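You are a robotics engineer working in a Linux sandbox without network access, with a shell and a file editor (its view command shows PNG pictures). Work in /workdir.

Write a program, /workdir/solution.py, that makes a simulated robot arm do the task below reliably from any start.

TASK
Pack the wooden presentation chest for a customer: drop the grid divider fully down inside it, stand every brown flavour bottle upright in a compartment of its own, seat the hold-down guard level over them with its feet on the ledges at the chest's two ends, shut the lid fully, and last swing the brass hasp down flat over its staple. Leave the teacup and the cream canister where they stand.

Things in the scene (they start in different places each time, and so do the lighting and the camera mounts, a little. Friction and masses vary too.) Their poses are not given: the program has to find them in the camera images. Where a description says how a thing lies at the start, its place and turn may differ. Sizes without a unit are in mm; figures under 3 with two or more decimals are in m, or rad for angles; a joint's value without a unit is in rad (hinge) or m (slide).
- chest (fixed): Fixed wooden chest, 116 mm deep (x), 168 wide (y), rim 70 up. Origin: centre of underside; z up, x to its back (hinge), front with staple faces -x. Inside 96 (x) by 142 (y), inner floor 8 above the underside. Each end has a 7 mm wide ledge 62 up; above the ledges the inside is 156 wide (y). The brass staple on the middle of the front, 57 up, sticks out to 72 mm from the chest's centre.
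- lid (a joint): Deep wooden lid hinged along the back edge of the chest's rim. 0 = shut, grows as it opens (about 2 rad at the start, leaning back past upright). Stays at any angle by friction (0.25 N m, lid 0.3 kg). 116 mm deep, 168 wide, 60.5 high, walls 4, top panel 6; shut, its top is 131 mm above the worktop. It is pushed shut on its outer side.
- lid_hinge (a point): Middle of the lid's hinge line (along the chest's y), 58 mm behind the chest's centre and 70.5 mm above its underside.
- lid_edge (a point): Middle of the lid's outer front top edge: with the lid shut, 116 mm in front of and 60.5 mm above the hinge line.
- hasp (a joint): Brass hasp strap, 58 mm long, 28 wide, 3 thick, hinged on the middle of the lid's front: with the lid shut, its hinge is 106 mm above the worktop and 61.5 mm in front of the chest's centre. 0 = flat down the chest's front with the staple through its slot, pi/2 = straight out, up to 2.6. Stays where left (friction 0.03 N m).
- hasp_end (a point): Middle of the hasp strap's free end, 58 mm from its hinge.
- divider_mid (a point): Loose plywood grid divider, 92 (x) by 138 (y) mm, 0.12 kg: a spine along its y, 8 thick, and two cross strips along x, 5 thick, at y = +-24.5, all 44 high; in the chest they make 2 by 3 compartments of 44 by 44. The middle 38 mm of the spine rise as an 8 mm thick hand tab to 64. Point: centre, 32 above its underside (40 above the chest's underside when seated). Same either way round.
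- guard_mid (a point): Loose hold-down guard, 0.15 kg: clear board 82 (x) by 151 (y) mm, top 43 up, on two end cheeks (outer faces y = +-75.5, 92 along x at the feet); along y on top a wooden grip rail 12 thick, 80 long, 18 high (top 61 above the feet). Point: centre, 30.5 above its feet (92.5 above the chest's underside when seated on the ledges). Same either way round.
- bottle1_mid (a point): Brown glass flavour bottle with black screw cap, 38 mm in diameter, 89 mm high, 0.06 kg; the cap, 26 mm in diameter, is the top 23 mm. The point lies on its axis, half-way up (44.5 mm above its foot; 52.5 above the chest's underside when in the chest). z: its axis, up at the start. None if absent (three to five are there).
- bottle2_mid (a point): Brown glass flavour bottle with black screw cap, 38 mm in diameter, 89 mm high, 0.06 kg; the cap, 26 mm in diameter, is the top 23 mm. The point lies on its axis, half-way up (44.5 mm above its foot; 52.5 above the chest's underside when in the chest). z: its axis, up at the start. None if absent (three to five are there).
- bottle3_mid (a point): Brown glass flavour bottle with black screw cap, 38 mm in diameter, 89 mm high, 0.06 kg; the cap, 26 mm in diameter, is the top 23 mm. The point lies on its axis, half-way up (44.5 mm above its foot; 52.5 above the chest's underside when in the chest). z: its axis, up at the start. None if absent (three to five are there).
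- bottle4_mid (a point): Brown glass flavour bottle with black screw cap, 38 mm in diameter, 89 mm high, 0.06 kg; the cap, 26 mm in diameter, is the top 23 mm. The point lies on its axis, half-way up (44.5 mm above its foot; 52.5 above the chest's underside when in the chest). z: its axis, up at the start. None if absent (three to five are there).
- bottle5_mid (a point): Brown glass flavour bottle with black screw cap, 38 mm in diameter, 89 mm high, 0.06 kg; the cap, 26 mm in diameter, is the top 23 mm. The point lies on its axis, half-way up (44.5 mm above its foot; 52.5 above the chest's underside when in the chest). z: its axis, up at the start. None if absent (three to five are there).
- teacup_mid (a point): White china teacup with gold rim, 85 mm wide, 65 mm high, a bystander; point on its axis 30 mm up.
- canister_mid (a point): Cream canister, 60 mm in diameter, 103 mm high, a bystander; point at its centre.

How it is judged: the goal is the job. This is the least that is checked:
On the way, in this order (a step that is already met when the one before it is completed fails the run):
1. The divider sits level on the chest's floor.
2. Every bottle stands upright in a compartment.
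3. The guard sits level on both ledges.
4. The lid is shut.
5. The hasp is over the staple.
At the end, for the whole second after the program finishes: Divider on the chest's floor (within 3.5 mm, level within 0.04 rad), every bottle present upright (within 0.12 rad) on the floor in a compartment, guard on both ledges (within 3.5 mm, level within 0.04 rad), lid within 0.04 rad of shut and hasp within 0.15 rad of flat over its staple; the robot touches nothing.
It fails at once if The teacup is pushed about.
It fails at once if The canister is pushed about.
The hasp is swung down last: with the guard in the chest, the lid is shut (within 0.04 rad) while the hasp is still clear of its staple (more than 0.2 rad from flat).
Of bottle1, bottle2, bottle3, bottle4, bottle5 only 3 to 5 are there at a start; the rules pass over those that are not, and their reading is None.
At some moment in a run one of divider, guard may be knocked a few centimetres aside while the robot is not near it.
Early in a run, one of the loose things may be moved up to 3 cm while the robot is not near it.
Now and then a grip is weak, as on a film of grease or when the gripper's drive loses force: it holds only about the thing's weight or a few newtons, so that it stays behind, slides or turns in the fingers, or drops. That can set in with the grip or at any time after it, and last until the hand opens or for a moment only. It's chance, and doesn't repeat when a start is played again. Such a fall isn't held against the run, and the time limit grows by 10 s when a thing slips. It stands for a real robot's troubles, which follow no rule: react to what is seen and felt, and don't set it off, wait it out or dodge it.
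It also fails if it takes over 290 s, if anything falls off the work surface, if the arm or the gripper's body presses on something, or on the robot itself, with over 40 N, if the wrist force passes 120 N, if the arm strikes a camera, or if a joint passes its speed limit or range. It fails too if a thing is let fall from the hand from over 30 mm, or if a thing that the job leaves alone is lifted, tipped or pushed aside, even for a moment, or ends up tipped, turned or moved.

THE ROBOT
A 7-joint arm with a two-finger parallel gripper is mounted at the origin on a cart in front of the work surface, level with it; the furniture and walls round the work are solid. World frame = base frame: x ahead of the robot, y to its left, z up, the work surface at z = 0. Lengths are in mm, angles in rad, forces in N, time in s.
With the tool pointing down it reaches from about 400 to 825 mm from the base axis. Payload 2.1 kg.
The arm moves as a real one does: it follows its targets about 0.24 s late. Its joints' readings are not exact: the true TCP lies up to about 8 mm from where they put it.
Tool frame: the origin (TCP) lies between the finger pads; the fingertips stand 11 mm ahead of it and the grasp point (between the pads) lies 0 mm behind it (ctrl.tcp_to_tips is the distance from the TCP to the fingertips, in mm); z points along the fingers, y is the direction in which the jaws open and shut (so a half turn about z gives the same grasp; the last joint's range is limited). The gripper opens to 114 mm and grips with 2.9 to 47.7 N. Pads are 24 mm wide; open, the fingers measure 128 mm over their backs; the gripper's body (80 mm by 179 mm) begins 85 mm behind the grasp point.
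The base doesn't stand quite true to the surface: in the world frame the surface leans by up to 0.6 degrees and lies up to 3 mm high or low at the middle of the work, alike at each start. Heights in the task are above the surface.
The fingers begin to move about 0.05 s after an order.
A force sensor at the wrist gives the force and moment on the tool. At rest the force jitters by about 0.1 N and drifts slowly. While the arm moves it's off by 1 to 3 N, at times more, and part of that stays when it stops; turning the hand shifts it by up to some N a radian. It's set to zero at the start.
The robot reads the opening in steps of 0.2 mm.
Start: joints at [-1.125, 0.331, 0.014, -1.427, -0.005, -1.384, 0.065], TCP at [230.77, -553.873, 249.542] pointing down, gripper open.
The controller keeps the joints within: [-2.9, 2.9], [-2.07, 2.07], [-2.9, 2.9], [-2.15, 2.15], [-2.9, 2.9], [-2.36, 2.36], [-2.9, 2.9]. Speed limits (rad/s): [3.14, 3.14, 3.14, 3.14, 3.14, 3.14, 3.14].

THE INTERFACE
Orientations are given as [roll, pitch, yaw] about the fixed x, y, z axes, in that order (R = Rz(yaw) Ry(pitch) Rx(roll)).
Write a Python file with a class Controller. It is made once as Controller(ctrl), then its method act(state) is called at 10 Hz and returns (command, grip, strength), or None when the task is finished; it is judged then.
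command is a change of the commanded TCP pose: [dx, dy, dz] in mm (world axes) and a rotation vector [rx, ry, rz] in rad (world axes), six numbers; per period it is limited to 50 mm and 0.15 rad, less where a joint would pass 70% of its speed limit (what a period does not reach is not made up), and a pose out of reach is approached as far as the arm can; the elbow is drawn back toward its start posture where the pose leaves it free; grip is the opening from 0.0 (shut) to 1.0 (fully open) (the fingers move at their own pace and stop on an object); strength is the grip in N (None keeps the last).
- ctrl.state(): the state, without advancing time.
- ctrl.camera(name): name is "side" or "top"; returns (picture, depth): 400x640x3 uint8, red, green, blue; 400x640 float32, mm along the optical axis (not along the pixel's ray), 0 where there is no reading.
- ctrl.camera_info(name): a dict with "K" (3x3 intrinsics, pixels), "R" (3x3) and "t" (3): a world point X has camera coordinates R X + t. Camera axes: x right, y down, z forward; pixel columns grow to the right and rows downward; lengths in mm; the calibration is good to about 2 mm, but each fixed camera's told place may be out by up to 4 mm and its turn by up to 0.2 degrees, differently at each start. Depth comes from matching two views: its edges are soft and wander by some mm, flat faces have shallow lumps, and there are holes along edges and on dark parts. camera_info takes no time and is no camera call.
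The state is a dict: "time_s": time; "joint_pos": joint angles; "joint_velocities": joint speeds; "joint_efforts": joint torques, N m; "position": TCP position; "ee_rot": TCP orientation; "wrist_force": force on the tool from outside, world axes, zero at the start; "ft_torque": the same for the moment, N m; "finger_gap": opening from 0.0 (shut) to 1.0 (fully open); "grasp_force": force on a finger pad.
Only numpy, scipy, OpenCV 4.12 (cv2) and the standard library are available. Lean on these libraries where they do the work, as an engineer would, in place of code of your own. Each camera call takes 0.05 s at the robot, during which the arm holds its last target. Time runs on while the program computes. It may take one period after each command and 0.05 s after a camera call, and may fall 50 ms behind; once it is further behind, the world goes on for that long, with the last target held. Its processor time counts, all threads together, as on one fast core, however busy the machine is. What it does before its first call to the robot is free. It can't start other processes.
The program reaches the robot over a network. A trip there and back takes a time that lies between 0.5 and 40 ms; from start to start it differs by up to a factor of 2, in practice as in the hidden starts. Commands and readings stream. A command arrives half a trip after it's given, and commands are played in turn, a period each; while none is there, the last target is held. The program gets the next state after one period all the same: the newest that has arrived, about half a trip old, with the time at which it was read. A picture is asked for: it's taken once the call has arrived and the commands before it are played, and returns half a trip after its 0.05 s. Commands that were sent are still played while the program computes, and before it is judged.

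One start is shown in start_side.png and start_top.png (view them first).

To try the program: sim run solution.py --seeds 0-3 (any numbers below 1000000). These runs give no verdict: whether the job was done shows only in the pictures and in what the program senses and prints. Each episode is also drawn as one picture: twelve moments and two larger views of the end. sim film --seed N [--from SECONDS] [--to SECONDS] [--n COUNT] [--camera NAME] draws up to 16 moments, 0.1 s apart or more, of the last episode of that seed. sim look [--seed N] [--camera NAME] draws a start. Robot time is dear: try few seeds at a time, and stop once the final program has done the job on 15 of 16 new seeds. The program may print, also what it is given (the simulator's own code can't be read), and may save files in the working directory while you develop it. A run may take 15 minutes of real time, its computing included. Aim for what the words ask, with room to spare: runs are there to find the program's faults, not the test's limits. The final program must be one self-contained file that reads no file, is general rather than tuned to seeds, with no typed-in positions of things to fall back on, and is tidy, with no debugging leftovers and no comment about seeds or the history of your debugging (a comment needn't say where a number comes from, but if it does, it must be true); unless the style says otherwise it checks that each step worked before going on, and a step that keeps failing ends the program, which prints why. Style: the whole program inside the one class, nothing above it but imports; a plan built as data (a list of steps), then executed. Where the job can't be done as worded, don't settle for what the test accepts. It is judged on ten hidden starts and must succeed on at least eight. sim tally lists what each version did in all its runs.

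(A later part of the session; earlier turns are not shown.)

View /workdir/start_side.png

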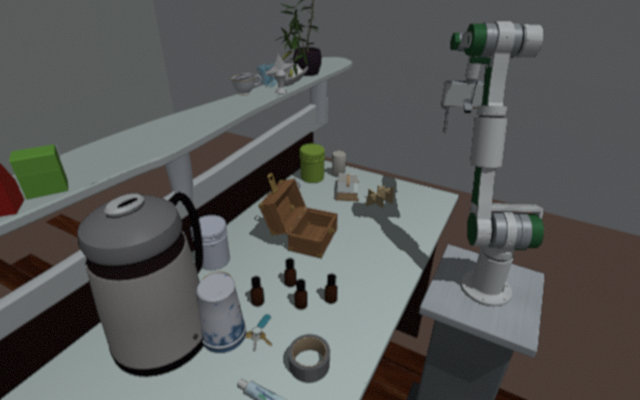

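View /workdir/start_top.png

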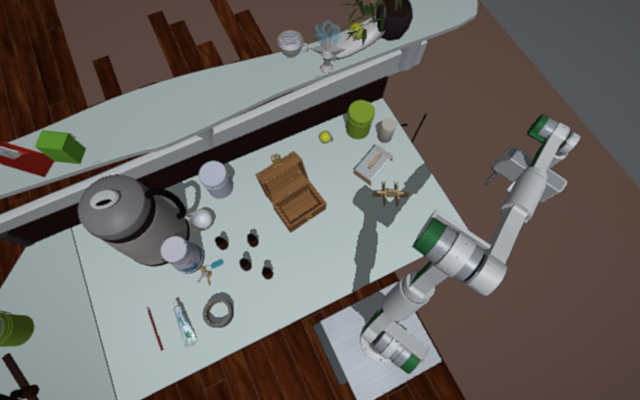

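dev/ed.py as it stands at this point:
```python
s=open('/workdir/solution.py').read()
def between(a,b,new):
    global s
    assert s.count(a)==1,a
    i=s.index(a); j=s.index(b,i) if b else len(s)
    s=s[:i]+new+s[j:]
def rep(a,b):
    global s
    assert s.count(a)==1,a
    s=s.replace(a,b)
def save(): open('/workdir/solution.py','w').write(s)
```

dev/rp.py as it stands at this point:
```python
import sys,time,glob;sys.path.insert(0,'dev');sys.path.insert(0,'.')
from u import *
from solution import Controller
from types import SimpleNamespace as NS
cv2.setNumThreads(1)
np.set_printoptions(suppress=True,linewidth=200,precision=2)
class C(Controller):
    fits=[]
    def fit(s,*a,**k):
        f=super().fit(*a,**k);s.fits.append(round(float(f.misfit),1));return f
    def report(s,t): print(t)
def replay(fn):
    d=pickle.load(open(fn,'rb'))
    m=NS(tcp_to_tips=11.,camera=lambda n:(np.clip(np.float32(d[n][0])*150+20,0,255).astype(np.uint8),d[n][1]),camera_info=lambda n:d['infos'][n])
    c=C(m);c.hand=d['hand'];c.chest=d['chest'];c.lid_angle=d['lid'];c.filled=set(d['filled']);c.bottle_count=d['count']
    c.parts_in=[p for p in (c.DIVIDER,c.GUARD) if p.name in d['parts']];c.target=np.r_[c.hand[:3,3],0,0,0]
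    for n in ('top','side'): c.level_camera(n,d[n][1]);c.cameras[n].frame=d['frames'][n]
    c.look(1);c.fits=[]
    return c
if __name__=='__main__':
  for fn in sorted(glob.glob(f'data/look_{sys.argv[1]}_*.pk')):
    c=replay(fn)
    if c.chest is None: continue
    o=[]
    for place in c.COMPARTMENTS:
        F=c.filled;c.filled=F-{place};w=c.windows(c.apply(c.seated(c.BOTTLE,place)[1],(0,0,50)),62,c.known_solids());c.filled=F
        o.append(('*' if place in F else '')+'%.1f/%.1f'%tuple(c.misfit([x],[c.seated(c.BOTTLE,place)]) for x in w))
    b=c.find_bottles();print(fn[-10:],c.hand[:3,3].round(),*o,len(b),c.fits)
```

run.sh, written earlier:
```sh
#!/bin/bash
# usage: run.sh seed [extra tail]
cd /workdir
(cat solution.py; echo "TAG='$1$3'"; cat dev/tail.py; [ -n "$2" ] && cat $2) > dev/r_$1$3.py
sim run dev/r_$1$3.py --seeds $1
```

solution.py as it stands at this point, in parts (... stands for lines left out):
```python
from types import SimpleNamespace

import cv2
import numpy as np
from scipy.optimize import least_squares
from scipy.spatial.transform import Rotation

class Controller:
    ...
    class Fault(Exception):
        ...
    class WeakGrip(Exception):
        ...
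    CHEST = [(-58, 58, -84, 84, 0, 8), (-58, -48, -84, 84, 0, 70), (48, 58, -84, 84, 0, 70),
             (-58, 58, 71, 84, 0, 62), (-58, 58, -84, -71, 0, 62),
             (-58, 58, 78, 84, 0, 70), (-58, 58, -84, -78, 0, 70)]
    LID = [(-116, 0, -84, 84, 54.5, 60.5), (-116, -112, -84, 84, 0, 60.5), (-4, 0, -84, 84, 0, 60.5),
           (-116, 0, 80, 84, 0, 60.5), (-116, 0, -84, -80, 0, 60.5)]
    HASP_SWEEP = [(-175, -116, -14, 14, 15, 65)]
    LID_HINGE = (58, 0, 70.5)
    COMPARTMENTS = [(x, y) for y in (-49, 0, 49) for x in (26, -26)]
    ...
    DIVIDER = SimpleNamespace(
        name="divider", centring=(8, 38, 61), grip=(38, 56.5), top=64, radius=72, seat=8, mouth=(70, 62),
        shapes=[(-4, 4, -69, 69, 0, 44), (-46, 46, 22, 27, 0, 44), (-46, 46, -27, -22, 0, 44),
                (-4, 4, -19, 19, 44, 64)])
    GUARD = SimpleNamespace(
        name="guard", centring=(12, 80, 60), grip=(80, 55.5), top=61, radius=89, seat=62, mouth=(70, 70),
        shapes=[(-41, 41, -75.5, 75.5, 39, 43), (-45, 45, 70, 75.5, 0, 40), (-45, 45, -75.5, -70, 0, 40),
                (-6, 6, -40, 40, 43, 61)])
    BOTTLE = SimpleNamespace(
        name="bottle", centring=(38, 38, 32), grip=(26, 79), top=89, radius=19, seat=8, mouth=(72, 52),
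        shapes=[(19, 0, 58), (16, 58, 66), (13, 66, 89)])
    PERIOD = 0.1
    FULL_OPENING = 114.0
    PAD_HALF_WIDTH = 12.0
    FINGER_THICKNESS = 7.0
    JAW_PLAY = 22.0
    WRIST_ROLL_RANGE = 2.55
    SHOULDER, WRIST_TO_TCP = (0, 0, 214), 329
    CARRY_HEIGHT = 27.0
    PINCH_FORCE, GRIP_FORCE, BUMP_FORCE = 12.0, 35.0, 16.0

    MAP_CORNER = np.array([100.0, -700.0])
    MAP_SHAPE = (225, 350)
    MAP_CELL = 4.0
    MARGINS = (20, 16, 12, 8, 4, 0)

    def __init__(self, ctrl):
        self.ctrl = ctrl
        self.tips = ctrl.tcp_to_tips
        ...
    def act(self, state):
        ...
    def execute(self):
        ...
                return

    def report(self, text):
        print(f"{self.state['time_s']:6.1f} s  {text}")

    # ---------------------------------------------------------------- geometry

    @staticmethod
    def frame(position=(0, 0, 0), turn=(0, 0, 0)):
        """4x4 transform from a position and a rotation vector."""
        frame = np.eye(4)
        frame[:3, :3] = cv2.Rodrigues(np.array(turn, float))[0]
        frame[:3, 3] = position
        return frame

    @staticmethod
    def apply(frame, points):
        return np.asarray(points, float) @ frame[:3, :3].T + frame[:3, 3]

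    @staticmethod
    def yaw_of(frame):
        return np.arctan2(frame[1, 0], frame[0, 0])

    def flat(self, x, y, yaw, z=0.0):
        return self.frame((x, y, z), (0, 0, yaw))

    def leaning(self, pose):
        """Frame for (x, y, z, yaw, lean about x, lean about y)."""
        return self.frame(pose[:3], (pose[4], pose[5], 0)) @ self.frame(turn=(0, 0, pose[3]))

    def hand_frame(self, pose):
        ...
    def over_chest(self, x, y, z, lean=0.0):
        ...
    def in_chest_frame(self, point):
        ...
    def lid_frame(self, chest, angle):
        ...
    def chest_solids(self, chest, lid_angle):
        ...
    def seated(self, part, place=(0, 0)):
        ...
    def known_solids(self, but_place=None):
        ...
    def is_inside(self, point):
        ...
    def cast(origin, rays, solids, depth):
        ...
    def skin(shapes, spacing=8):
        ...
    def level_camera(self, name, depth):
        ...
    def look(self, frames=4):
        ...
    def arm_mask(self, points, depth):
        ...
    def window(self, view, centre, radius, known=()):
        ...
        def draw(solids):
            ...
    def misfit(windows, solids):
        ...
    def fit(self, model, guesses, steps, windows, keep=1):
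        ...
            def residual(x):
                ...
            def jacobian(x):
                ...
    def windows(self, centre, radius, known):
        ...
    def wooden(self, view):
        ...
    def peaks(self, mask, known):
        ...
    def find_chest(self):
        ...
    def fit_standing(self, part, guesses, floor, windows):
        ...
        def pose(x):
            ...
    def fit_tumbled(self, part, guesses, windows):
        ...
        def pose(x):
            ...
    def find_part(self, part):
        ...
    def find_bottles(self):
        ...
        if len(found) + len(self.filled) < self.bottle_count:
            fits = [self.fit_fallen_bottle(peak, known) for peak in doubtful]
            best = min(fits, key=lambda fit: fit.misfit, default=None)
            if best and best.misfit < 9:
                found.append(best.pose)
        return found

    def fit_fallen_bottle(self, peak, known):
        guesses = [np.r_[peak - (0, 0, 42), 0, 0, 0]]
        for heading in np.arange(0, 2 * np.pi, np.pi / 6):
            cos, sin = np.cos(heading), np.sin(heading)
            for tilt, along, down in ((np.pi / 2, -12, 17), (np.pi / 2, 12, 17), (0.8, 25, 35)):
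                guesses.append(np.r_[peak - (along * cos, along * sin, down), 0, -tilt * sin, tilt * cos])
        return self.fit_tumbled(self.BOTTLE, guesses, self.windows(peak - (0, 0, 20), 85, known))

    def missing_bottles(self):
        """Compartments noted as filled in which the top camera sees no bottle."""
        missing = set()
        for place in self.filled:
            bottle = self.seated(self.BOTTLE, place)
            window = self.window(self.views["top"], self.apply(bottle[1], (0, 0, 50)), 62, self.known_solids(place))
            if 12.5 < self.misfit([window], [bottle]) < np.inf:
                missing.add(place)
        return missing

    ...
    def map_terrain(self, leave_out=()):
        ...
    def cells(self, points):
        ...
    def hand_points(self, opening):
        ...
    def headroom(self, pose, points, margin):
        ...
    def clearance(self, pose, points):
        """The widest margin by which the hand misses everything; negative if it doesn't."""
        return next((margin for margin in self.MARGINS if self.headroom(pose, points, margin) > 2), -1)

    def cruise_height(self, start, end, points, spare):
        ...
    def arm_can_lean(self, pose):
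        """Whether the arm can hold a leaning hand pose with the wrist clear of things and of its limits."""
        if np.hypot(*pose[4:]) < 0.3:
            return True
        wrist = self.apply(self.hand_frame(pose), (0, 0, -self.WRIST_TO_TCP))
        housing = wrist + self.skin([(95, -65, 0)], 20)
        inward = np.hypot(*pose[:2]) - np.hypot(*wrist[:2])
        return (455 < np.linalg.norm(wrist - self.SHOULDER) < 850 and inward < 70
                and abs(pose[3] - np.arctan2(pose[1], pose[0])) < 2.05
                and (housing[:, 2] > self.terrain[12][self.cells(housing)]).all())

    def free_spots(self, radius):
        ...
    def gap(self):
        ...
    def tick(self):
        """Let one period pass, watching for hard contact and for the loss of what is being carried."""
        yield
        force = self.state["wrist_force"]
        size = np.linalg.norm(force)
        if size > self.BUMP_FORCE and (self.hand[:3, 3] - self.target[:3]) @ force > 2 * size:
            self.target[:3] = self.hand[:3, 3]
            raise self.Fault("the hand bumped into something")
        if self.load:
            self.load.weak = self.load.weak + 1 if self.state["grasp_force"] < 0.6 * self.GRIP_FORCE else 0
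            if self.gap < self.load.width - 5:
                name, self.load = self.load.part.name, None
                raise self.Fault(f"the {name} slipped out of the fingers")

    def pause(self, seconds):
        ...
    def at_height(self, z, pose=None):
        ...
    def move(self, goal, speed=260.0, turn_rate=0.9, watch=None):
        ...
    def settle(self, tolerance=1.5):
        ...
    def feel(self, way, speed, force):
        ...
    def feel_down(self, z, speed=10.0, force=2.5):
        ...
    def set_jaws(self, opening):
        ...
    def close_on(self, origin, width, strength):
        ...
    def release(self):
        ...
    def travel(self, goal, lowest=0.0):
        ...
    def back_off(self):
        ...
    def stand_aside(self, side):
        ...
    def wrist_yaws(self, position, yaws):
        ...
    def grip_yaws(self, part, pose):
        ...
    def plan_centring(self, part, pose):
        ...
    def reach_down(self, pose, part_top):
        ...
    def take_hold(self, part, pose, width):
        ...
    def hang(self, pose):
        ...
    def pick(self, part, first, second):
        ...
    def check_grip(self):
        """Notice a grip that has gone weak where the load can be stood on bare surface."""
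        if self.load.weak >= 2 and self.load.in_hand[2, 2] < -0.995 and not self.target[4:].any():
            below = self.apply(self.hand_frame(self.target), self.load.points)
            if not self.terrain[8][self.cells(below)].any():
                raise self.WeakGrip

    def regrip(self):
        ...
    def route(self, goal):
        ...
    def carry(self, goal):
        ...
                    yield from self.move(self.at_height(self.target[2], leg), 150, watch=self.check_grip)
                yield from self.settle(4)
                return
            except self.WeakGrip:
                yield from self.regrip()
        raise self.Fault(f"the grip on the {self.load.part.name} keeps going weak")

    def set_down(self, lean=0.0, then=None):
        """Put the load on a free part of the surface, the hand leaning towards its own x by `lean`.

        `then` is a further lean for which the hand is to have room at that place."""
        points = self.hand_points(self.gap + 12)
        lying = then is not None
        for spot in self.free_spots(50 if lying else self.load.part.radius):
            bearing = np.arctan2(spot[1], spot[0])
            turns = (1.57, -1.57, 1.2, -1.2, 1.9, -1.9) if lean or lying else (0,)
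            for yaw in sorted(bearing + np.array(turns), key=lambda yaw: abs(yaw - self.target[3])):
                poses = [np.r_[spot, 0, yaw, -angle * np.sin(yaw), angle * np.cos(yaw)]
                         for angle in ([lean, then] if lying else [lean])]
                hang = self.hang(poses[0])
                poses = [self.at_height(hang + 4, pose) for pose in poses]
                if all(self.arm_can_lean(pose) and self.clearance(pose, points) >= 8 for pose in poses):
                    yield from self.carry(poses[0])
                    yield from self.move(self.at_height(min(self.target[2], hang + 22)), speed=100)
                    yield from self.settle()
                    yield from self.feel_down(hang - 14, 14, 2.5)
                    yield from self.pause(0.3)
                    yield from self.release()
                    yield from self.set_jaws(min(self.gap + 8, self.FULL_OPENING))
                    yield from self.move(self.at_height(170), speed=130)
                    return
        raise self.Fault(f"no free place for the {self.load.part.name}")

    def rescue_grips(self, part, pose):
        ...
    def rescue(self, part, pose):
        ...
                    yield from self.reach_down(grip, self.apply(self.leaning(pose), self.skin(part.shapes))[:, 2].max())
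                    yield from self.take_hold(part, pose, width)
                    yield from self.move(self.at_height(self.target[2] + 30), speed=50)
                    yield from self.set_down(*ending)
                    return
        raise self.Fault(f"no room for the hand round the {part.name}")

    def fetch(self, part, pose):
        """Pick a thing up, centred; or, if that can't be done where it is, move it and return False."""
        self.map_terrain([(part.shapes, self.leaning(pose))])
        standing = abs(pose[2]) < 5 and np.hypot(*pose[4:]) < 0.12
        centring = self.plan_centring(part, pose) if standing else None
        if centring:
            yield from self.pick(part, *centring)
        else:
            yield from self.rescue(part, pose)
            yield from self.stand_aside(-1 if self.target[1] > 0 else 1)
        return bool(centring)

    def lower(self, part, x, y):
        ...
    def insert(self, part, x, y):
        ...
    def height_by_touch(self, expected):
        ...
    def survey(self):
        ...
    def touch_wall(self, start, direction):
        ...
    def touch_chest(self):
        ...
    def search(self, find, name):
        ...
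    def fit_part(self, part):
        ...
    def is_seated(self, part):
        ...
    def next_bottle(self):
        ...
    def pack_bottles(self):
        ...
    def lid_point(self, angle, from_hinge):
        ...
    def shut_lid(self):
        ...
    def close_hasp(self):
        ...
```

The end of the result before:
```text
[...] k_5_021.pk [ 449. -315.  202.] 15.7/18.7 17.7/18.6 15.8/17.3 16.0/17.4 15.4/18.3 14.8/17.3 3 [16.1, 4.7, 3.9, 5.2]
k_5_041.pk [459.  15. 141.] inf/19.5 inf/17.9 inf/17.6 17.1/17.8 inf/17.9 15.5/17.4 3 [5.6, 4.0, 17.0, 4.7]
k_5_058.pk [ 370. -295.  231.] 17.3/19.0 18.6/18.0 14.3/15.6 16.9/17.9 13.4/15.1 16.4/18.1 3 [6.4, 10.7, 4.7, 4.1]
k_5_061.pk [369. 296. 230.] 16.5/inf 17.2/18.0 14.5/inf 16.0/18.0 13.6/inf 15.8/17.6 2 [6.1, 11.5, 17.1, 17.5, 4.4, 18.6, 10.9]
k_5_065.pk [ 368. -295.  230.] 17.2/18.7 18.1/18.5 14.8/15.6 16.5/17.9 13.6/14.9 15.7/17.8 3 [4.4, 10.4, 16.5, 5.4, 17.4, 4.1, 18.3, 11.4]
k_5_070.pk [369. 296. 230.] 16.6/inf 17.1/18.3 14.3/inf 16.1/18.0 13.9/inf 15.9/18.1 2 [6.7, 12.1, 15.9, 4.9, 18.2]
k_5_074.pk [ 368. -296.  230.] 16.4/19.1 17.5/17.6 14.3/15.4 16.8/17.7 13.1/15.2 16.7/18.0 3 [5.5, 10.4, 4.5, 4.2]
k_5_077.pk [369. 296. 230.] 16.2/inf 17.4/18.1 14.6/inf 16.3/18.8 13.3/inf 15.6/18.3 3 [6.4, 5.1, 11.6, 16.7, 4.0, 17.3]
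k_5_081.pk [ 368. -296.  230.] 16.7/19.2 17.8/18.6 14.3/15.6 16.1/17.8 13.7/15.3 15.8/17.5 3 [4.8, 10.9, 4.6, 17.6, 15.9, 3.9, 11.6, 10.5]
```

```bash
cd /workdir; python3 - <<'E'
import sys;sys.path.insert(0,'dev')
from ed import *
rep('''    def flat(self, x''','''    @staticmethod
    def slant(frame):
        """How far a frame's z axis is from upright, and the direction in which it tips."""
        return np.arccos(np.clip(frame[2, 2], -1, 1)), np.arctan2(frame[1, 2], frame[0, 2])

    @staticmethod
    def lean(angle, heading):
        """The last two numbers of a pose that leans by an angle towards a heading."""
        return angle * np.array([-np.sin(heading), np.cos(heading)])

    def flat(self, x''')
between("    def fit_fallen_bottle(","    def missing_bottles(",'''    def fit_fallen_bottle(self, peak, known):
        guesses = [np.r_[peak - (0, 0, 42), 0, 0, 0]]
        for heading in np.arange(0, 2 * np.pi, np.pi / 6):
            for tilt, along, down in ((1.57, -12, 17), (1.57, 12, 17), (0.8, 25, 35), (2.4, -15, 40)):
                middle = peak - (along * np.cos(heading), along * np.sin(heading), down)
                guesses.append(np.r_[middle, 0, self.lean(tilt, heading)])
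        return self.fit_tumbled(self.BOTTLE, guesses, self.windows(peak - (0, 0, 20), 85, known))

''')
rep('''        """The widest margin by which the hand misses everything; negative if it doesn't."""
        return next((margin for margin in self.MARGINS if self.headroom(pose, points, margin) > 2), -1)''',
'''        """The widest margin by which the hand misses everything; if there is none, minus the overlap."""
        for margin in self.MARGINS:
            spare = self.headroom(pose, points, margin) - 2
            if spare > 0:
                return margin
        return spare''')
rep('''        if size > self.BUMP_FORCE and (self''','''        limit = self.BUMP_FORCE + self.DRIFT_PER_RADIAN * np.hypot(*self.target[4:])
        if size > limit and (self''')
rep('''    PINCH_FORCE, GRIP_FORCE, BUMP_FORCE = 12.0, 35.0, 16.0
''','''    PINCH_FORCE, GRIP_FORCE, BUMP_FORCE = 12.0, 35.0, 16.0
    DRIFT_PER_RADIAN = 9.0
    MOST_LEAN = 1.05
''')
between("    def set_down(self","    def fetch(self",'''    def resting_poses(self):
        """Hand poses, nearest first, that put the load on a free part of the surface.

        The load is stood upright if the hand can lean that far. If not it is laid flat, turned so
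        that it can be gripped again with the hand leaning."""
        def slant(yaw):
            return self.slant(self.hand_frame(np.r_[0, 0, 0, yaw, 0, 0]) @ self.load.in_hand)

        tilt, heading_in_hand = slant(0)
        lying = tilt > self.MOST_LEAN
        angle = np.clip(np.pi / 2 * lying - tilt, -self.MOST_LEAN, self.MOST_LEAN)
        points = self.hand_points(self.gap + 16)
        for spot in self.free_spots(50 if lying else self.load.part.radius):
            bearing = np.arctan2(spot[1], spot[0])
            sideways = bearing + np.array([1.57, -1.57, 1.2, -1.2, 1.9, -1.9]) - heading_in_hand
            yaws = self.wrist_yaws(spot, sideways if tilt > 0.2 else [self.target[3], bearing])
            for yaw in sorted(yaws, key=lambda yaw: abs(yaw - self.target[3])):
                heading = yaw + heading_in_hand
                pose = np.r_[spot, 0, yaw, self.lean(angle, heading)]
                needed = [self.at_height(self.hang(pose) + 4, pose)]
                if lying:
                    needed += [np.r_[spot, 25, turn, self.lean(0.8, heading)] for turn in self.wrist_yaws(spot, [heading])]
                if all(self.arm_can_lean(pose) and self.clearance(pose, points) >= 8 for pose in needed):
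                    yield needed[0]

    def set_down(self):
        pose = next(self.resting_poses(), None)
        if pose is None:
            raise self.Fault(f"no free place for the {self.load.part.name}")
        yield from self.carry(pose)
        yield from self.move(self.at_height(min(self.target[2], pose[2] + 18)), speed=100)
        yield from self.settle()
        yield from self.feel_down(pose[2] - 18, 14, 2.5)
        yield from self.pause(0.3)
        yield from self.release()
        yield from self.set_jaws(min(self.gap + 6, self.FULL_OPENING))
        yield from self.move(self.at_height(170), speed=130)

    def rescue_grips(self, part, pose):
        """Ways to take hold of a thing as it lies: (hand pose, width, whether it can then be stood up)."""
        frame = self.leaning(pose)
        tilt, heading = self.slant(frame)
        if tilt < 0.6:
            handle = self.apply(frame, (0, 0, part.grip[1] + 3))
            grips = [(yaw, part.grip[0]) for yaw in self.grip_yaws(part, pose)]
            if part is not self.BOTTLE:
                grips += [(yaw, part.centring[0]) for yaw in self.wrist_yaws(pose, pose[3] + np.array([-1.57, 1.57]))]
            return [(np.r_[handle, yaw, pose[4:]], width, True) for yaw, width in grips]
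        if part is not self.BOTTLE:
            raise self.Fault(f"the {part.name} has fallen over")
        # A fallen bottle is stood up by gripping it with the hand leaning towards its cap and putting
        # it down with the hand leaning the other way. End to end is a grip for tight places.
        grips = []
        for (along, width), lean, up in product(((38, 38), (22, 38), (80, 26)), (0.8, 0.6, 0.0, -0.5), (2, 6)):
            site = self.apply(frame, (0, 0, along)) + (0, 0, up)
            grips += [(np.r_[site, yaw, self.lean(lean, heading)], width, abs(tilt - lean) < self.MOST_LEAN - 0.03)
                      for yaw in self.wrist_yaws(site, (heading, heading + np.pi))]
        middle = self.apply(frame, (0, 0, part.top / 2)) + (0, 0, 4)
        return grips + [(np.r_[middle, yaw, self.lean(tilt - np.pi / 2, heading)], part.top, False)
                        for yaw in self.wrist_yaws(middle, (heading - np.pi / 2, heading + np.pi / 2))]

    def rescue(self, part, pose):
        """Move a thing that is tilted, fallen or hemmed in to a free place on the surface."""
        self.report(f"moving the {part.name} to where it can be picked up squarely")
        options = []
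        for (grip, width, stands), play in product(self.rescue_grips(part, pose), (self.JAW_PLAY, 12)):
            if self.arm_can_lean(grip):
                room = self.clearance(grip, self.hand_points(width + play))
                merit = (min(room + play / 2, 10) if room >= 0 else room, stands, play, min(room, 8),
                         -abs(grip[3] - self.target[3]) // 0.5)
                options.append((merit, grip, width, play))
        merit, grip, width, play = max(options, key=lambda option: option[0], default=[(-np.inf,)] * 4)
        if merit[0] < -8:
            raise self.Fault(f"no room for the hand round the {part.name}")
        self.report(f"DBG grip {grip.round(2)} {width} {merit}")
        self.opening = width + play
        yield from self.reach_down(grip, self.apply(self.leaning(pose), self.skin(part.shapes))[:, 2].max())
        yield from self.take_hold(part, pose, width)
        yield from self.move(self.at_height(self.target[2] + 25), speed=50)
        yield from self.set_down()

''')
rep("from types import","from itertools import product\nfrom types import")
rep("and not self.target[4:].any():","and np.hypot(*self.target[4:]) < 0.05:")
rep("if np.hypot(*pose[4:]) < 0.3:","if np.hypot(*pose[4:]) < 0.45:")
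save()
E
cat > dev/top.py <<'E'
_B4=Controller
class Controller(_B4):
    def __init__(s,c):
        super().__init__(c); s.plan=s.plan[:1]+[SimpleNamespace(name='topple %s'%d,action=lambda d=d:s.topple(d),tries=1) for d in DIRS]
    def topple(s,d):
        yield from s.stand_aside(-1); s.look(); s.map_terrain()
        b=min((p for p in s.find_bottles() if abs(p[4:]).max()<.1),key=lambda p:p[0]); u=np.array([np.cos(d),np.sin(d)])
        s.opening=0; yaw=s.wrist_yaws(b,[d,d+np.pi]); yaw=yaw[abs(yaw).argmin()]
        g=np.r_[b[:2]-u*38,84,yaw,0,0]
        yield from s.travel(s.at_height(130,g)); yield from s.move(g); yield from s.settle()
        yield from s.move(np.r_[b[:2]+u*18,g[2:]],speed=50); yield from s.settle(); yield from s.move(s.at_height(170))
        yield from s.stand_aside(-1)
        for k in range(4):
            s.look(); s.map_terrain(); B=s.find_bottles(); s.report('DBG %d %s'%(len(B),B[-1].round(2)))
            if len(B)<s.bottle_count: yield from s.stand_aside(1-2*(k%2)); continue
            if abs(B[-1][4:]).max()<.1: return
            yield from s.fetch(s.BOTTLE,B[-1])
E
(echo "DIRS=[1.57,3.0,-0.9]"; cat dev/top.py) > dev/d3.py
(echo "DIRS=[0.2,-2.0,2.4]"; cat dev/top.py) > dev/d4.py
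(echo "DROPS=[('bottle',100,150)]"; cat dev/drop.py; echo "    def __init__(s,c): super().__init__(c); s.plan=s.plan[:4]") > dev/d1.py
(dev/run.sh 5 dev/d1.py > data/o5.txt 2>&1 & dev/run.sh 10 dev/d3.py > data/o10.txt 2>&1 & dev/run.sh 4 dev/d4.py > data/o4.txt 2>&1 & wait); cat data/o5.txt data/o10.txt data/o4.txt
```

```text
seed 5: ran (89.75 s, 9.82 s of it while the program computed)
  peaks (forces smoothed over 0.04 s; joint_speed as a share of its limit): {'wrist_N': 9.99, 'joint_speed': 0.45}
  printed:
       0.0 s  3 bottles in sight
       2.4 s  find the chest: done
      16.9 s  DBG touch floor -0.3 [ 0.47 -4.48] yaw -0.0102 length -0.77
      17.4 s  locate the chest by touch: done
      17.4 s  DBG divider [ 448.57 -321.08    0.      1.85    0.      0.  ]
      32.9 s  DBG offset [-0.23  0.02]
      37.3 s  DBG divider stopped -0.502238558002901
      40.2 s  DBG proud -0.08676428215051146
      40.7 s  drop in the divider: done
      40.7 s  DBG next bottle [521.13 142.03   0.     0.     0.     0.  ]
      54.5 s  HOOK drop ('bottle', 100, 150)
      54.6 s  DBG force dip 0.0
      55.1 s  stand the bottles in it, try 1: the bottle slipped out of the fingers
      57.2 s  DBG next bottle [490.27  83.98  55.69   0.07   1.28  -0.12]
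      57.2 s  moving the bottle to where it can be picked up squarely
      57.2 s  stand the bottles in it, try 2: no room for the hand round the bottle
      61.6 s  DBG next bottle [489.28  84.36  60.07   0.     1.4   -0.09]
      61.6 s  moving the bottle to where it can be picked up squarely
      61.6 s  stand the bottles in it, try 3: no room for the hand round the bottle
      65.7 s  DBG next bottle [490.04  85.09  54.92   0.01   1.25  -0.13]
      65.7 s  moving the bottle to where it can be picked up squarely
      65.7 s  stand the bottles in it, try 4: no room for the hand round the bottle
      70.1 s  DBG next bottle [490.78  84.44  56.3    0.01   1.31  -0.13]
      70.1 s  moving the bottle to where it can be picked up squarely
      70.1 s  stand the bottles in it, try 5: no room for the hand round the bottle
      75.1 s  DBG next bottle [489.67  84.67  56.5    0.11   1.29  -0.11]
      75.1 s  moving the bottle to where it can be picked up squarely
      75.1 s  stand the bottles in it, try 6: no room for the hand round the bottle
      79.1 s  DBG next bottle [490.    84.7   57.23  -0.     1.33  -0.12]
      79.1 s  moving the bottle to where it can be picked up squarely
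      79.1 s  stand the bottles in it, try 7: no room for the hand round the bottle
      83.8 s  DBG next bottle [489.63  83.47  56.04  -0.01   1.29  -0.11]
      83.8 s  moving the bottle to where it can be picked up squarely
      83.8 s  stand the bottles in it, try 8: no room for the hand round the bottle
      88.5 s  giving up: could not stand the bottles in it
seed 5 drawn, picture: /workdir/pics/film_27_5.png
1 run
seed 10: ran (115.05 s, 3.71 s of it while the program computed)
  peaks (forces smoothed over 0.04 s; joint_speed as a share of its limit): {'wrist_N': 10.21, 'joint_speed': 0.68}
  printed:
       0.0 s  3 bottles in sight
       2.4 s  find the chest: done
      12.1 s  DBG 3 [403.61 299.12  14.37   0.08  -1.53   0.04]
      12.1 s  moving the bottle to where it can be picked up squarely
      12.1 s  DBG grip [404.65 337.08  21.92   1.54  -0.8    0.02] 38 (10, np.True_, 22.0, 8, np.float64(-4.0))
      30.3 s  DBG 3 [400.43 348.67   0.     0.     0.     0.  ]
      30.3 s  topple 1.57: done
      40.1 s  DBG 3 [364.73 360.96  19.16  -0.04  -0.41  -1.59]
      40.1 s  moving the bottle to where it can be picked up squarely
      40.1 s  DBG grip [343.48 366.43  19.71  -0.25  -0.    -0.  ] 38 (10, np.False_, 22.0, 8, np.float64(-1.0))
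      55.9 s  DBG 3 [360.92 332.26  17.88  -0.01  -0.7   -1.43]
      55.9 s  moving the bottle to where it can be picked up squarely
      55.9 s  DBG grip [326.82 349.01  19.02  -0.46  -0.35  -0.72] 38 (10, np.True_, 22.0, 8, np.float64(-1.0))
      82.8 s  DBG 3 [308.09 362.33   0.     0.     0.     0.  ]
      82.8 s  topple 3.0: done
      94.3 s  DBG 3 [335.36 339.82  18.87  -0.03   1.13   1.18]
      94.3 s  moving the bottle to where it can be picked up squarely
      94.3 s  DBG grip [362.7  313.54  18.45  -0.77   0.55   0.58] 38 (10, np.True_, 22.0, 8, np.float64(-1.0))
     113.2 s  DBG 3 [353.65 309.28   0.     0.     0.     0.  ]
     113.2 s  topple -0.9: done
seed 10 drawn, picture: /workdir/pics/film_26_10.png
1 run
seed 4: ran (70.13 s, 14.5 s of it while the program computed)
  peaks (forces smoothed over 0.04 s; joint_speed as a share of its limit): {'wrist_N': 1.06, 'joint_speed': 0.55}
  printed:
       0.0 s  4 bottles in sight
       2.5 s  find the chest: done
      12.5 s  DBG 4 [577.86 359.27   0.     0.     0.     0.  ]
      12.5 s  topple 0.2: done
      22.0 s  DBG 3 [390.42 325.83  19.17   0.16  -1.24   1.06]
      26.4 s  DBG 3 [486.97 170.43   1.84  -0.03   0.43  -0.35]
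      30.7 s  DBG 3 [389.62 327.16  15.14   0.06  -1.17   1.08]
      35.1 s  DBG 3 [463.3  140.13  61.13  -0.03  -2.08   1.49]
      39.5 s  topple -2.0: done
      50.9 s  DBG 2 [390.02 326.37  17.24   0.3   -1.22   1.07]
      56.0 s  DBG 2 [485.03 170.44   3.13  -0.02   0.43  -0.33]
      59.9 s  DBG 2 [389.98 325.81  16.36  -0.02  -1.21   1.05]
      64.6 s  DBG 2 [485.77 170.51   3.     0.02   0.46  -0.33]
      68.8 s  topple 2.4: done
seed 4 drawn, picture: /workdir/pics/film_25_4.png
1 run
```

View /workdir/pics/film_26_10.png

View /workdir/pics/film_25_4.png

View /workdir/pics/film_27_5.png

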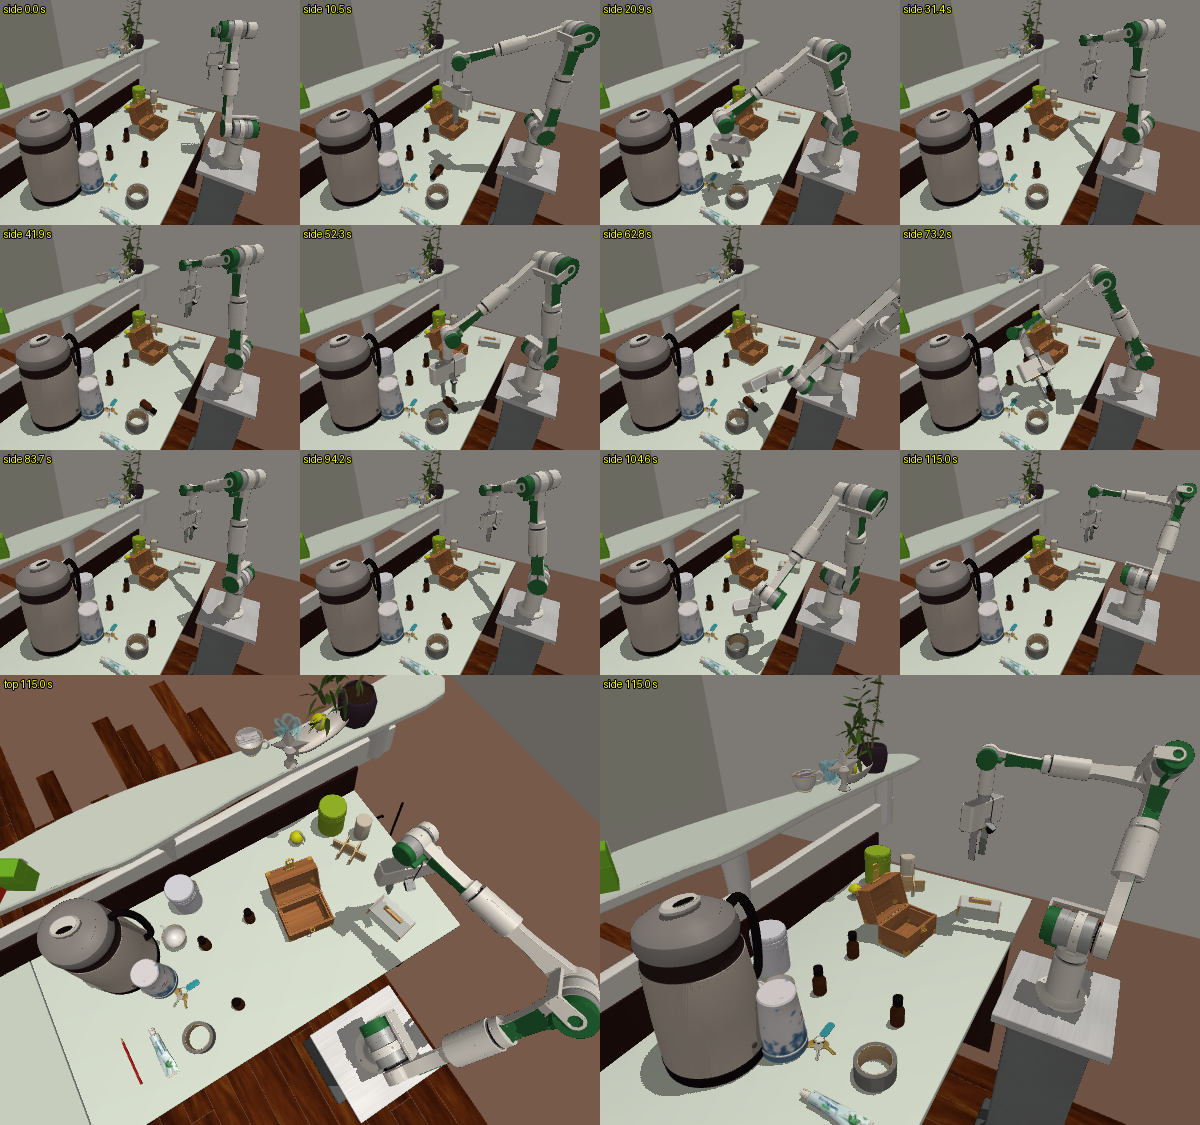

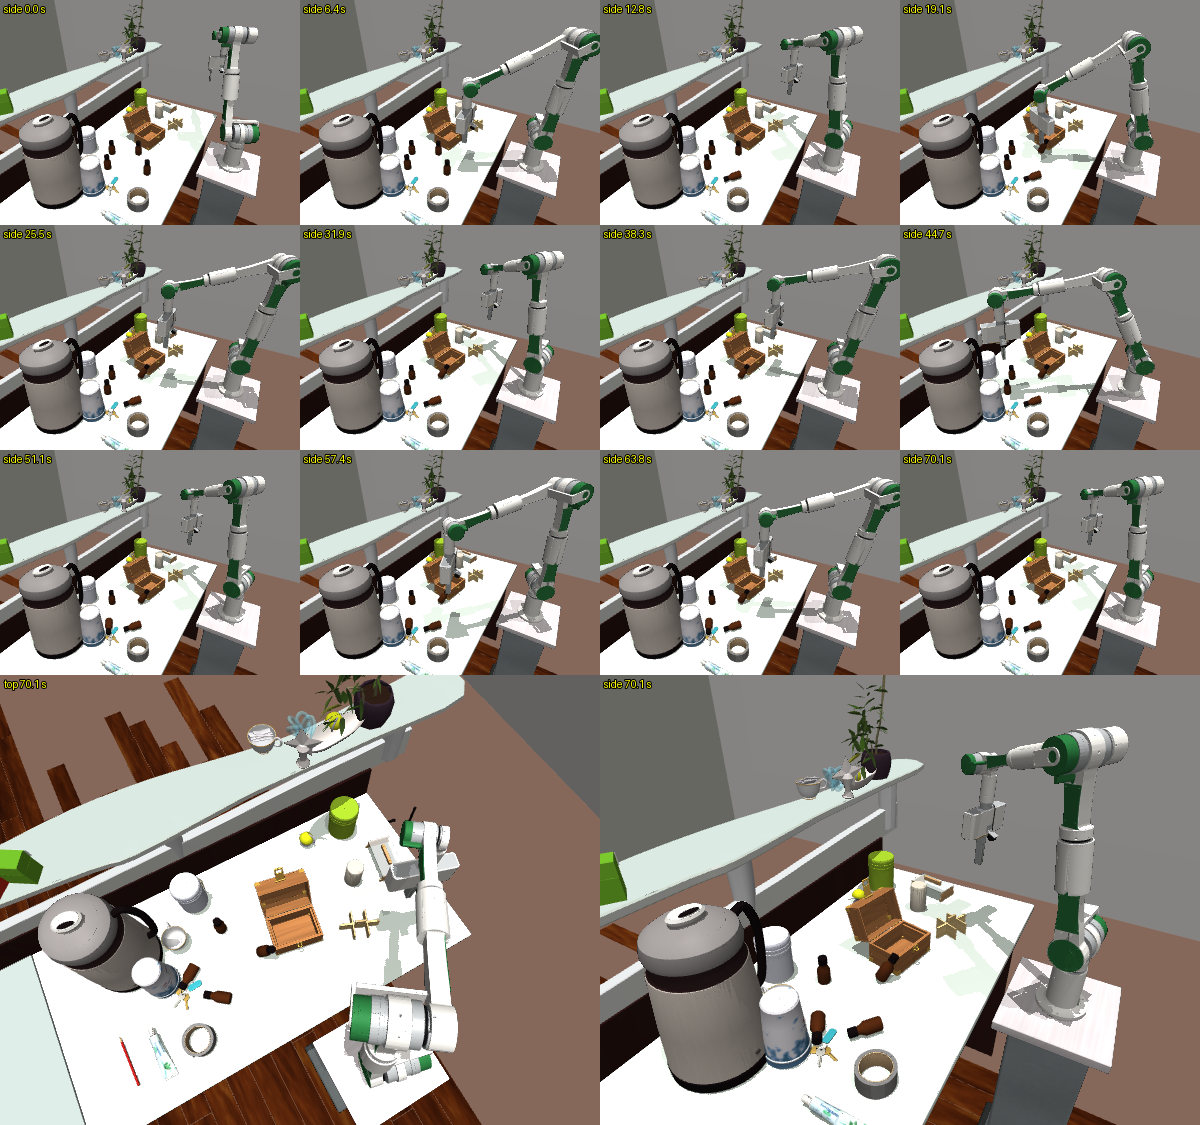

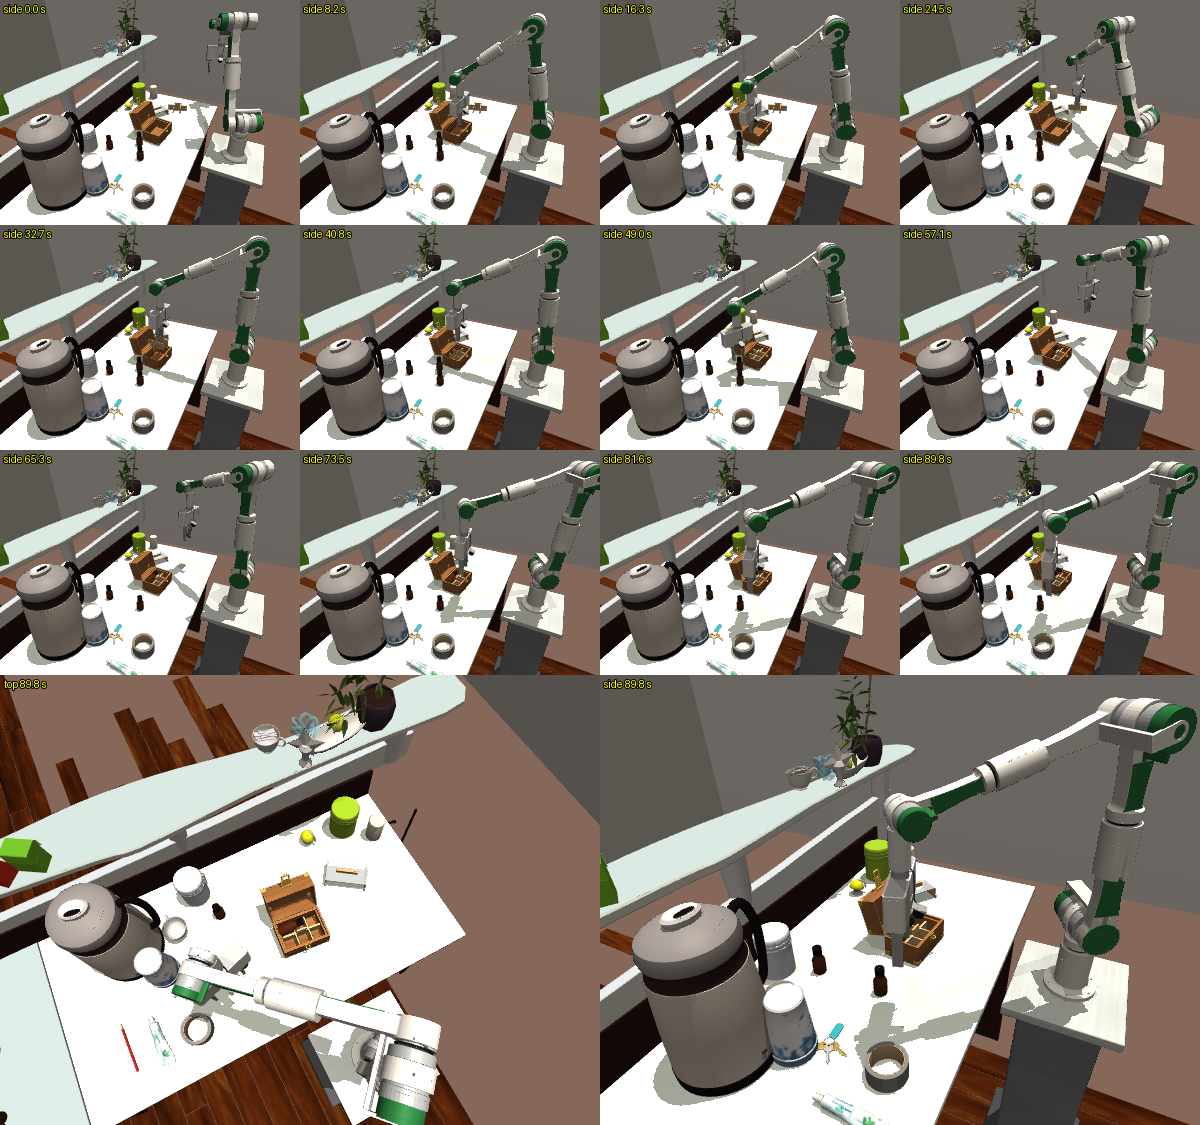

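```bash
cd /workdir; cat > dev/t5.py <<'E'
from rp import *
for fn in sorted(glob.glob('data/look_4_*')+glob.glob('data/look_10_*')+glob.glob('data/look_5_0[5-6]*')):
    c=replay(fn)
    if c.chest is None or fn.endswith('000.pk'): continue
    kn=c.known_solids();print(fn)
    for p in c.peaks(c.views['top'].colour.mean(2)<.36,kn):
        w=c.windows(p-(0,0,35),62,kn);f=c.fit_standing(c.BOTTLE,[p[:2]],0,w);sol=[(c.BOTTLE.shapes,c.leaning(f.pose))]
        print('   ',p.round(),'%.1f/%.1f'%tuple(c.misfit([x],sol) for x in w),end='')
        if p[2]<70 or f.misfit>7.5:
            t0=time.process_time();g=c.fit_fallen_bottle(p,kn);w=c.windows(p-(0,0,20),85,kn);sol=[(c.BOTTLE.shapes,c.leaning(g.pose))]
            print('   ',g.pose,'%.1f/%.1f'%tuple(c.misfit([x],sol) for x in w),'%.2fs'%(time.process_time()-t0),end='')
        print()
E
OMP_NUM_THREADS=1 python3 dev/t5.py
```

```text
data/look_10_004.pk
    [ 593. -308.   53.] 17.6/18.7    [ 550.23 -343.61   14.15    0.14   -0.64    0.96] 9.1/13.5 0.25s
    [597. 134.  90.] 5.1/7.4
    [592. 312.  90.] 5.4/5.7
    [401. 263.  80.] 6.5/4.8
data/look_10_012.pk
    [ 592. -313.   51.] 18.3/18.9    [ 550.9  -344.72   12.61   -0.09   -0.66    0.97] 8.3/12.5 0.23s
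    [597. 134.  89.] 5.3/7.3
    [589. 314.  90.] 4.8/5.2
    [406. 333.  36.] 16.3/16.1    [403.61 299.12  14.37   0.08  -1.53   0.04] 3.3/3.5 0.30s
data/look_10_030.pk
    [ 644. -317.   58.] 13.5/16.9    [ 692.91 -303.01    4.73    0.04    0.36   -0.91] 9.4/16.6 0.22s
    [597. 134.  88.] 6.0/7.9
    [592. 312.  90.] 5.0/5.2
    [397. 346.  89.] 7.6/6.2
data/look_10_031.pk
    [ 639. -319.   56.] 15.1/15.4    [ 599.48 -353.57    0.06    0.32   -0.53    0.67] 9.7/13.4 0.24s
    [597. 134.  89.] 5.3/7.1
    [589. 314.  89.] 4.4/5.8
    [400. 345.  90.] 8.6/6.1
data/look_10_040.pk
    [ 641. -316.   56.] 14.7/15.8    [ 694.49 -302.15    2.95   -0.23    0.35   -0.91] 9.1/17.4 0.22s
    [597. 134.  90.] 6.2/6.7
    [593. 312.  86.] 4.8/5.7
    [346. 363.  41.] 17.2/16.8    [364.73 360.96  19.16  -0.04  -0.41  -1.59] 3.1/4.3 0.31s
    [292. 378.  27.] 16.5/16.4    [270.22 359.16 -50.21   0.08  -0.28   0.37] 5.9/6.1 0.34s
data/look_10_056.pk
    [ 642. -317.   52.] 14.9/18.8    [ 598.59 -354.25    3.54   -0.07   -0.58    0.71] 9.4/12.5 0.25s
    [597. 134.  88.] 4.9/7.5
    [589. 314.  89.] 4.9/6.2
    [333. 342.  39.] 15.9/15.3    [360.92 332.26  17.88  -0.01  -0.7   -1.43] 3.2/4.1 0.36s
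data/look_10_083.pk
    [ 641. -316.   55.] 14.9/15.6    [ 616.4  -341.2    32.35   -0.05   -0.86    1.39] 9.0/15.6 0.26s
    [598. 133.  85.] 5.4/7.9
    [592. 312.  91.] 5.7/6.0
    [307. 359.  87.] 3.4/5.1
data/look_10_094.pk
    [ 639. -319.   55.] 15.1/15.5    [ 691.23 -304.03    3.45    0.09    0.33   -0.93] 9.4/15.9 0.25s
    [598. 133.  86.] 6.0/7.4
    [592. 312.  89.] 5.1/6.2
    [361. 312.  34.] 15.7/15.1    [335.36 339.82  18.87  -0.03   1.13   1.18] 3.2/2.6 0.28s
data/look_10_113.pk
    [ 639. -320.   54.] 14.7/16.1    [ 691.89 -302.47    5.25    0.04    0.36   -0.94] 9.4/16.8 0.25s
    [597. 134.  88.] 6.4/7.7
    [592. 312.  90.] 4.7/6.4
    [353. 307.  89.] 3.4/5.2
data/look_4_004.pk
    [ 403. -200.   53.] 18.0/15.2    [ 435.22 -146.87   13.52    0.1     1.05   -0.57] 9.9/12.7 0.28s
    [627. 252.  86.] 8.0/5.2
    [491. 181.  89.] 7.6/5.6
    [575. 359.  89.] 8.1/7.3
    [375. 290.  87.] 8.3/4.3
    [324. 421.  46.] 15.2/17.9    [273.52 469.72   1.32   0.07   0.82   0.87] 10.0/14.7 0.31s
data/look_4_013.pk
    [627. 252.  86.] 6.7/6.1
    [ 402. -168.   55.] 15.9/15.6    [ 428.24 -131.16   12.95   -0.03    1.07   -0.58] 10.3/12.8 0.33s
    [491. 181.  89.] 8.2/6.0
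    [574. 359.  91.] 7.1/7.3
    [407. 346.  36.] 15.5/15.6    [390.45 327.54  18.07   0.19  -1.22   1.1 ] 4.2/3.7 0.32s
    [332. 421.  48.] 15.7/17.9    [273.94 450.01  -9.35   0.05   0.45   0.87] 10.4/14.0 0.26s
data/look_4_022.pk
    [627. 252.  88.] 6.1/6.4
    [ 400. -171.   56.] 16.4/16.0    [ 428.28 -128.25   13.23   -0.17    1.02   -0.58] 10.4/11.9 0.32s
    [457. 142.  88.] 13.8/13.0    [484.61 169.24   0.61  -0.01   0.39  -0.29] 5.3/4.1 0.38s
    [574. 359.  90.] 7.5/7.1
    [411. 347.  40.] 15.6/15.4    [390.42 325.83  19.17   0.16  -1.24   1.06] 4.5/3.5 0.42s
    [324. 422.  46.] 15.3/18.0    [272.72 449.93 -16.66  -0.     0.41   0.75] 10.0/13.6 0.25s
    [295. 435.  45.] 16.5/15.9    [285.22 502.84  -0.07  -0.01   1.16   0.2 ] 10.4/11.8 0.31s
data/look_4_026.pk
    [628. 252.  85.] 7.0/5.7
    [ 400. -172.   55.] 16.5/15.5    [ 428.19 -126.91   12.23    0.12    1.03   -0.53] 10.6/12.2 0.26s
    [457. 142.  87.] 13.2/12.7    [486.97 170.43   1.84  -0.03   0.43  -0.35] 4.0/3.3 0.36s
    [574. 359.  90.] inf/6.7
    [324. 421.  49.] 15.4/18.1    [273.23 453.24  -8.15   0.07   0.5    0.87] 10.3/14.0 0.27s
    [290. 441.  47.] 16.2/16.2    [290.97 508.09   3.07  -0.07   1.24   0.05] 10.7/11.2 0.34s
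data/look_4_031.pk
    [626. 252.  91.] 7.3/5.2
    [ 398. -174.   57.] 16.3/15.4    [ 428.36 -129.58   14.92   -0.      1.07   -0.6 ] 10.5/13.0 0.32s
    [458. 142.  85.] 14.0/13.7    [486.9  171.46   1.78   0.1    0.45  -0.34] 4.5/4.4 0.34s
    [574. 359.  90.] 6.6/7.0
    [412. 348.  37.] 15.3/15.8    [389.62 327.16  15.14   0.06  -1.17   1.08] 4.2/3.8 0.40s
    [324. 421.  47.] 15.7/18.0    [273.16 463.3   -0.41   0.16   0.72   0.9 ] 10.0/14.8 0.29s
    [294. 435.  47.] 15.8/16.5    [287.85 505.5    4.43   0.11   1.23   0.13] 10.6/11.3 0.31s
data/look_4_035.pk
    [627. 252.  88.] 5.8/6.3
    [ 400. -171.   56.] 16.3/15.7    [ 430.19 -130.56   11.98   -0.05    1.01   -0.65] 10.2/12.2 0.22s
    [457. 142.  86.] 14.1/12.6    [463.3  140.13  61.13  -0.03  -2.08   1.49] 8.5/3.9 0.38s
    [575. 359.  87.] inf/5.9
    [331. 421.  49.] 15.9/17.6    [273.57 458.89  -1.67   0.07   0.61   0.93] 9.7/14.8 0.30s
    [291. 436.  47.] 15.7/16.2    [290.82 506.49   5.36   0.16   1.26   0.06] 10.7/11.3 0.32s
data/look_4_040.pk
    [626. 252.  89.] 6.9/6.0
    [ 399. -171.   57.] 16.5/15.7    [ 428.67 -127.71    9.4     0.16    0.98   -0.52] 10.0/12.2 0.25s
    [457. 142.  87.] 13.6/13.2    [489.78 169.03   0.91  -0.     0.39  -0.39] 4.8/4.7 0.35s
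    [575. 359.  89.] 8.0/7.1
    [415. 354.  37.] 16.3/15.6    [391.34 326.19  17.57  -0.13  -1.23   1.06] 4.2/4.1 0.36s
    [324. 422.  45.] 15.7/18.0    [273.71 470.31   5.39  -0.02   0.87   0.9 ] 10.0/14.6 0.30s
    [290. 440.  48.] 15.9/16.2    [289.71 507.36   1.64  -0.02   1.2    0.09] 10.5/11.4 0.32s
data/look_4_051.pk
    [626. 252.  90.] 7.3/5.2
    [ 400. -172.   54.] 16.3/15.8    [ 428.38 -127.95   10.72   -0.01    0.99   -0.53] 10.3/12.3 0.30s
    [457. 142.  87.] 14.0/13.1    [485.82 169.5    0.85  -0.08   0.41  -0.33] 5.3/4.0 0.35s
    [532. 416.  37.] 18.1/17.3    [547.91 382.33  13.62   0.03  -1.3   -0.77] 6.2/6.5 0.36s
    [413. 351.  39.] 15.6/15.4    [390.02 326.37  17.24   0.3   -1.22   1.07] 4.3/3.7 0.38s
    [329. 423.  47.] 15.6/18.1    [273.43 466.15   2.    -0.1    0.75   0.91] 10.3/14.8 0.28s
    [291. 436.  47.] 15.8/16.2    [289.61 507.97   2.61  -0.31   1.22   0.08] 10.6/11.4 0.33s
data/look_4_056.pk
    [627. 252.  88.] 6.0/5.3
    [ 400. -171.   56.] 16.4/15.4    [ 428.98 -130.02   11.77    0.04    1.     -0.59] 9.9/12.4 0.27s
    [458. 142.  86.] 13.7/12.8    [485.03 170.44   3.13  -0.02   0.43  -0.33] 5.0/2.8 0.34s
    [332. 422.  47.] 15.5/17.7    [273.79 438.65 -13.13  -0.05   0.24   0.87] 10.5/12.7 0.21s
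data/look_4_060.pk
    [627. 252.  87.] 8.0/5.7
    [ 400. -172.   55.] 16.5/16.0    [ 428.9  -130.59   13.42    0.11    1.06   -0.59] 10.3/12.7 0.24s
    [456. 139.  84.] 14.0/13.4    [486.56 170.07   1.78   0.02   0.42  -0.34] 5.0/4.0 0.32s
    [528. 417.  38.] 17.5/17.3    [548.72 381.77  14.51  -0.    -1.31  -0.81] 5.7/5.6 0.33s
    [408. 342.  37.] 14.5/15.6    [389.98 325.81  16.36  -0.02  -1.21   1.05] 4.8/3.5 0.31s
    [332. 422.  45.] 14.7/18.2    [273.66 446.31 -12.05   0.     0.38   0.86] 10.7/13.6 0.24s
    [294. 435.  47.] 16.0/16.2    [288.   505.09   4.73   0.04   1.26   0.14] 10.7/11.7 0.31s
data/look_4_065.pk
    [ 400. -172.   55.] 16.3/15.8    [ 428.74 -129.02    6.91   -0.08    0.95   -0.52] 9.9/12.3 0.27s
    [624. 254.  87.] 7.7/5.1
    [456. 143.  92.] 13.7/13.0    [485.77 170.51   3.     0.02   0.46  -0.33] 4.5/3.2 0.35s
    [324. 421.  48.] 15.3/17.9    [275.29 471.1    5.28   0.04   0.91   0.9 ] 10.3/15.0 0.25s
    [280. 460.  46.] 16.2/15.6    [322.45 519.63  -2.56   0.1    0.89  -0.69] 11.6/9.1 0.33s
data/look_5_057.pk
    [662. 244.  89.] 5.7/6.2
    [481.  10.  91.] 11.8/14.7    [490.27  83.98  55.69   0.07   1.28  -0.12] 4.2/4.9 0.33s
    [484.  46.  85.] 12.2/12.6    [490.37  84.12  55.42  -0.01   1.27  -0.12] 4.2/4.9 0.29s
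    [640. 387.  33.] 16.7/24.9    [699.52 398.69  50.05   0.     0.32  -1.35] 18.2/21.6 0.39s
    [457. 242.  88.] 5.9/5.5
data/look_5_062.pk
    [661. 241.  89.] 5.5/5.7
    [481.  10.  90.] 12.0/inf    [488.97  84.41  60.21   0.02   1.42  -0.07] 4.1/inf 0.35s
    [484.  46.  86.] 12.4/inf    [489.28  84.36  60.07   0.     1.4   -0.09] 4.0/inf 0.30s
data/look_5_066.pk
    [663. 244.  88.] 5.8/6.3
    [479.  15.  90.] 10.7/15.6    [489.88  87.75  59.46  -0.     1.32  -0.14] 4.7/6.2 0.34s
    [482.  51.  86.] 12.4/12.8    [490.04  85.09  54.92   0.01   1.25  -0.13] 4.2/5.0 0.33s
    [639. 386.  35.] 16.6/25.0    [698.62 397.88  51.87  -0.19   0.15  -1.43] 18.3/22.6 0.36s
    [458. 242.  88.] 5.0/5.8
```

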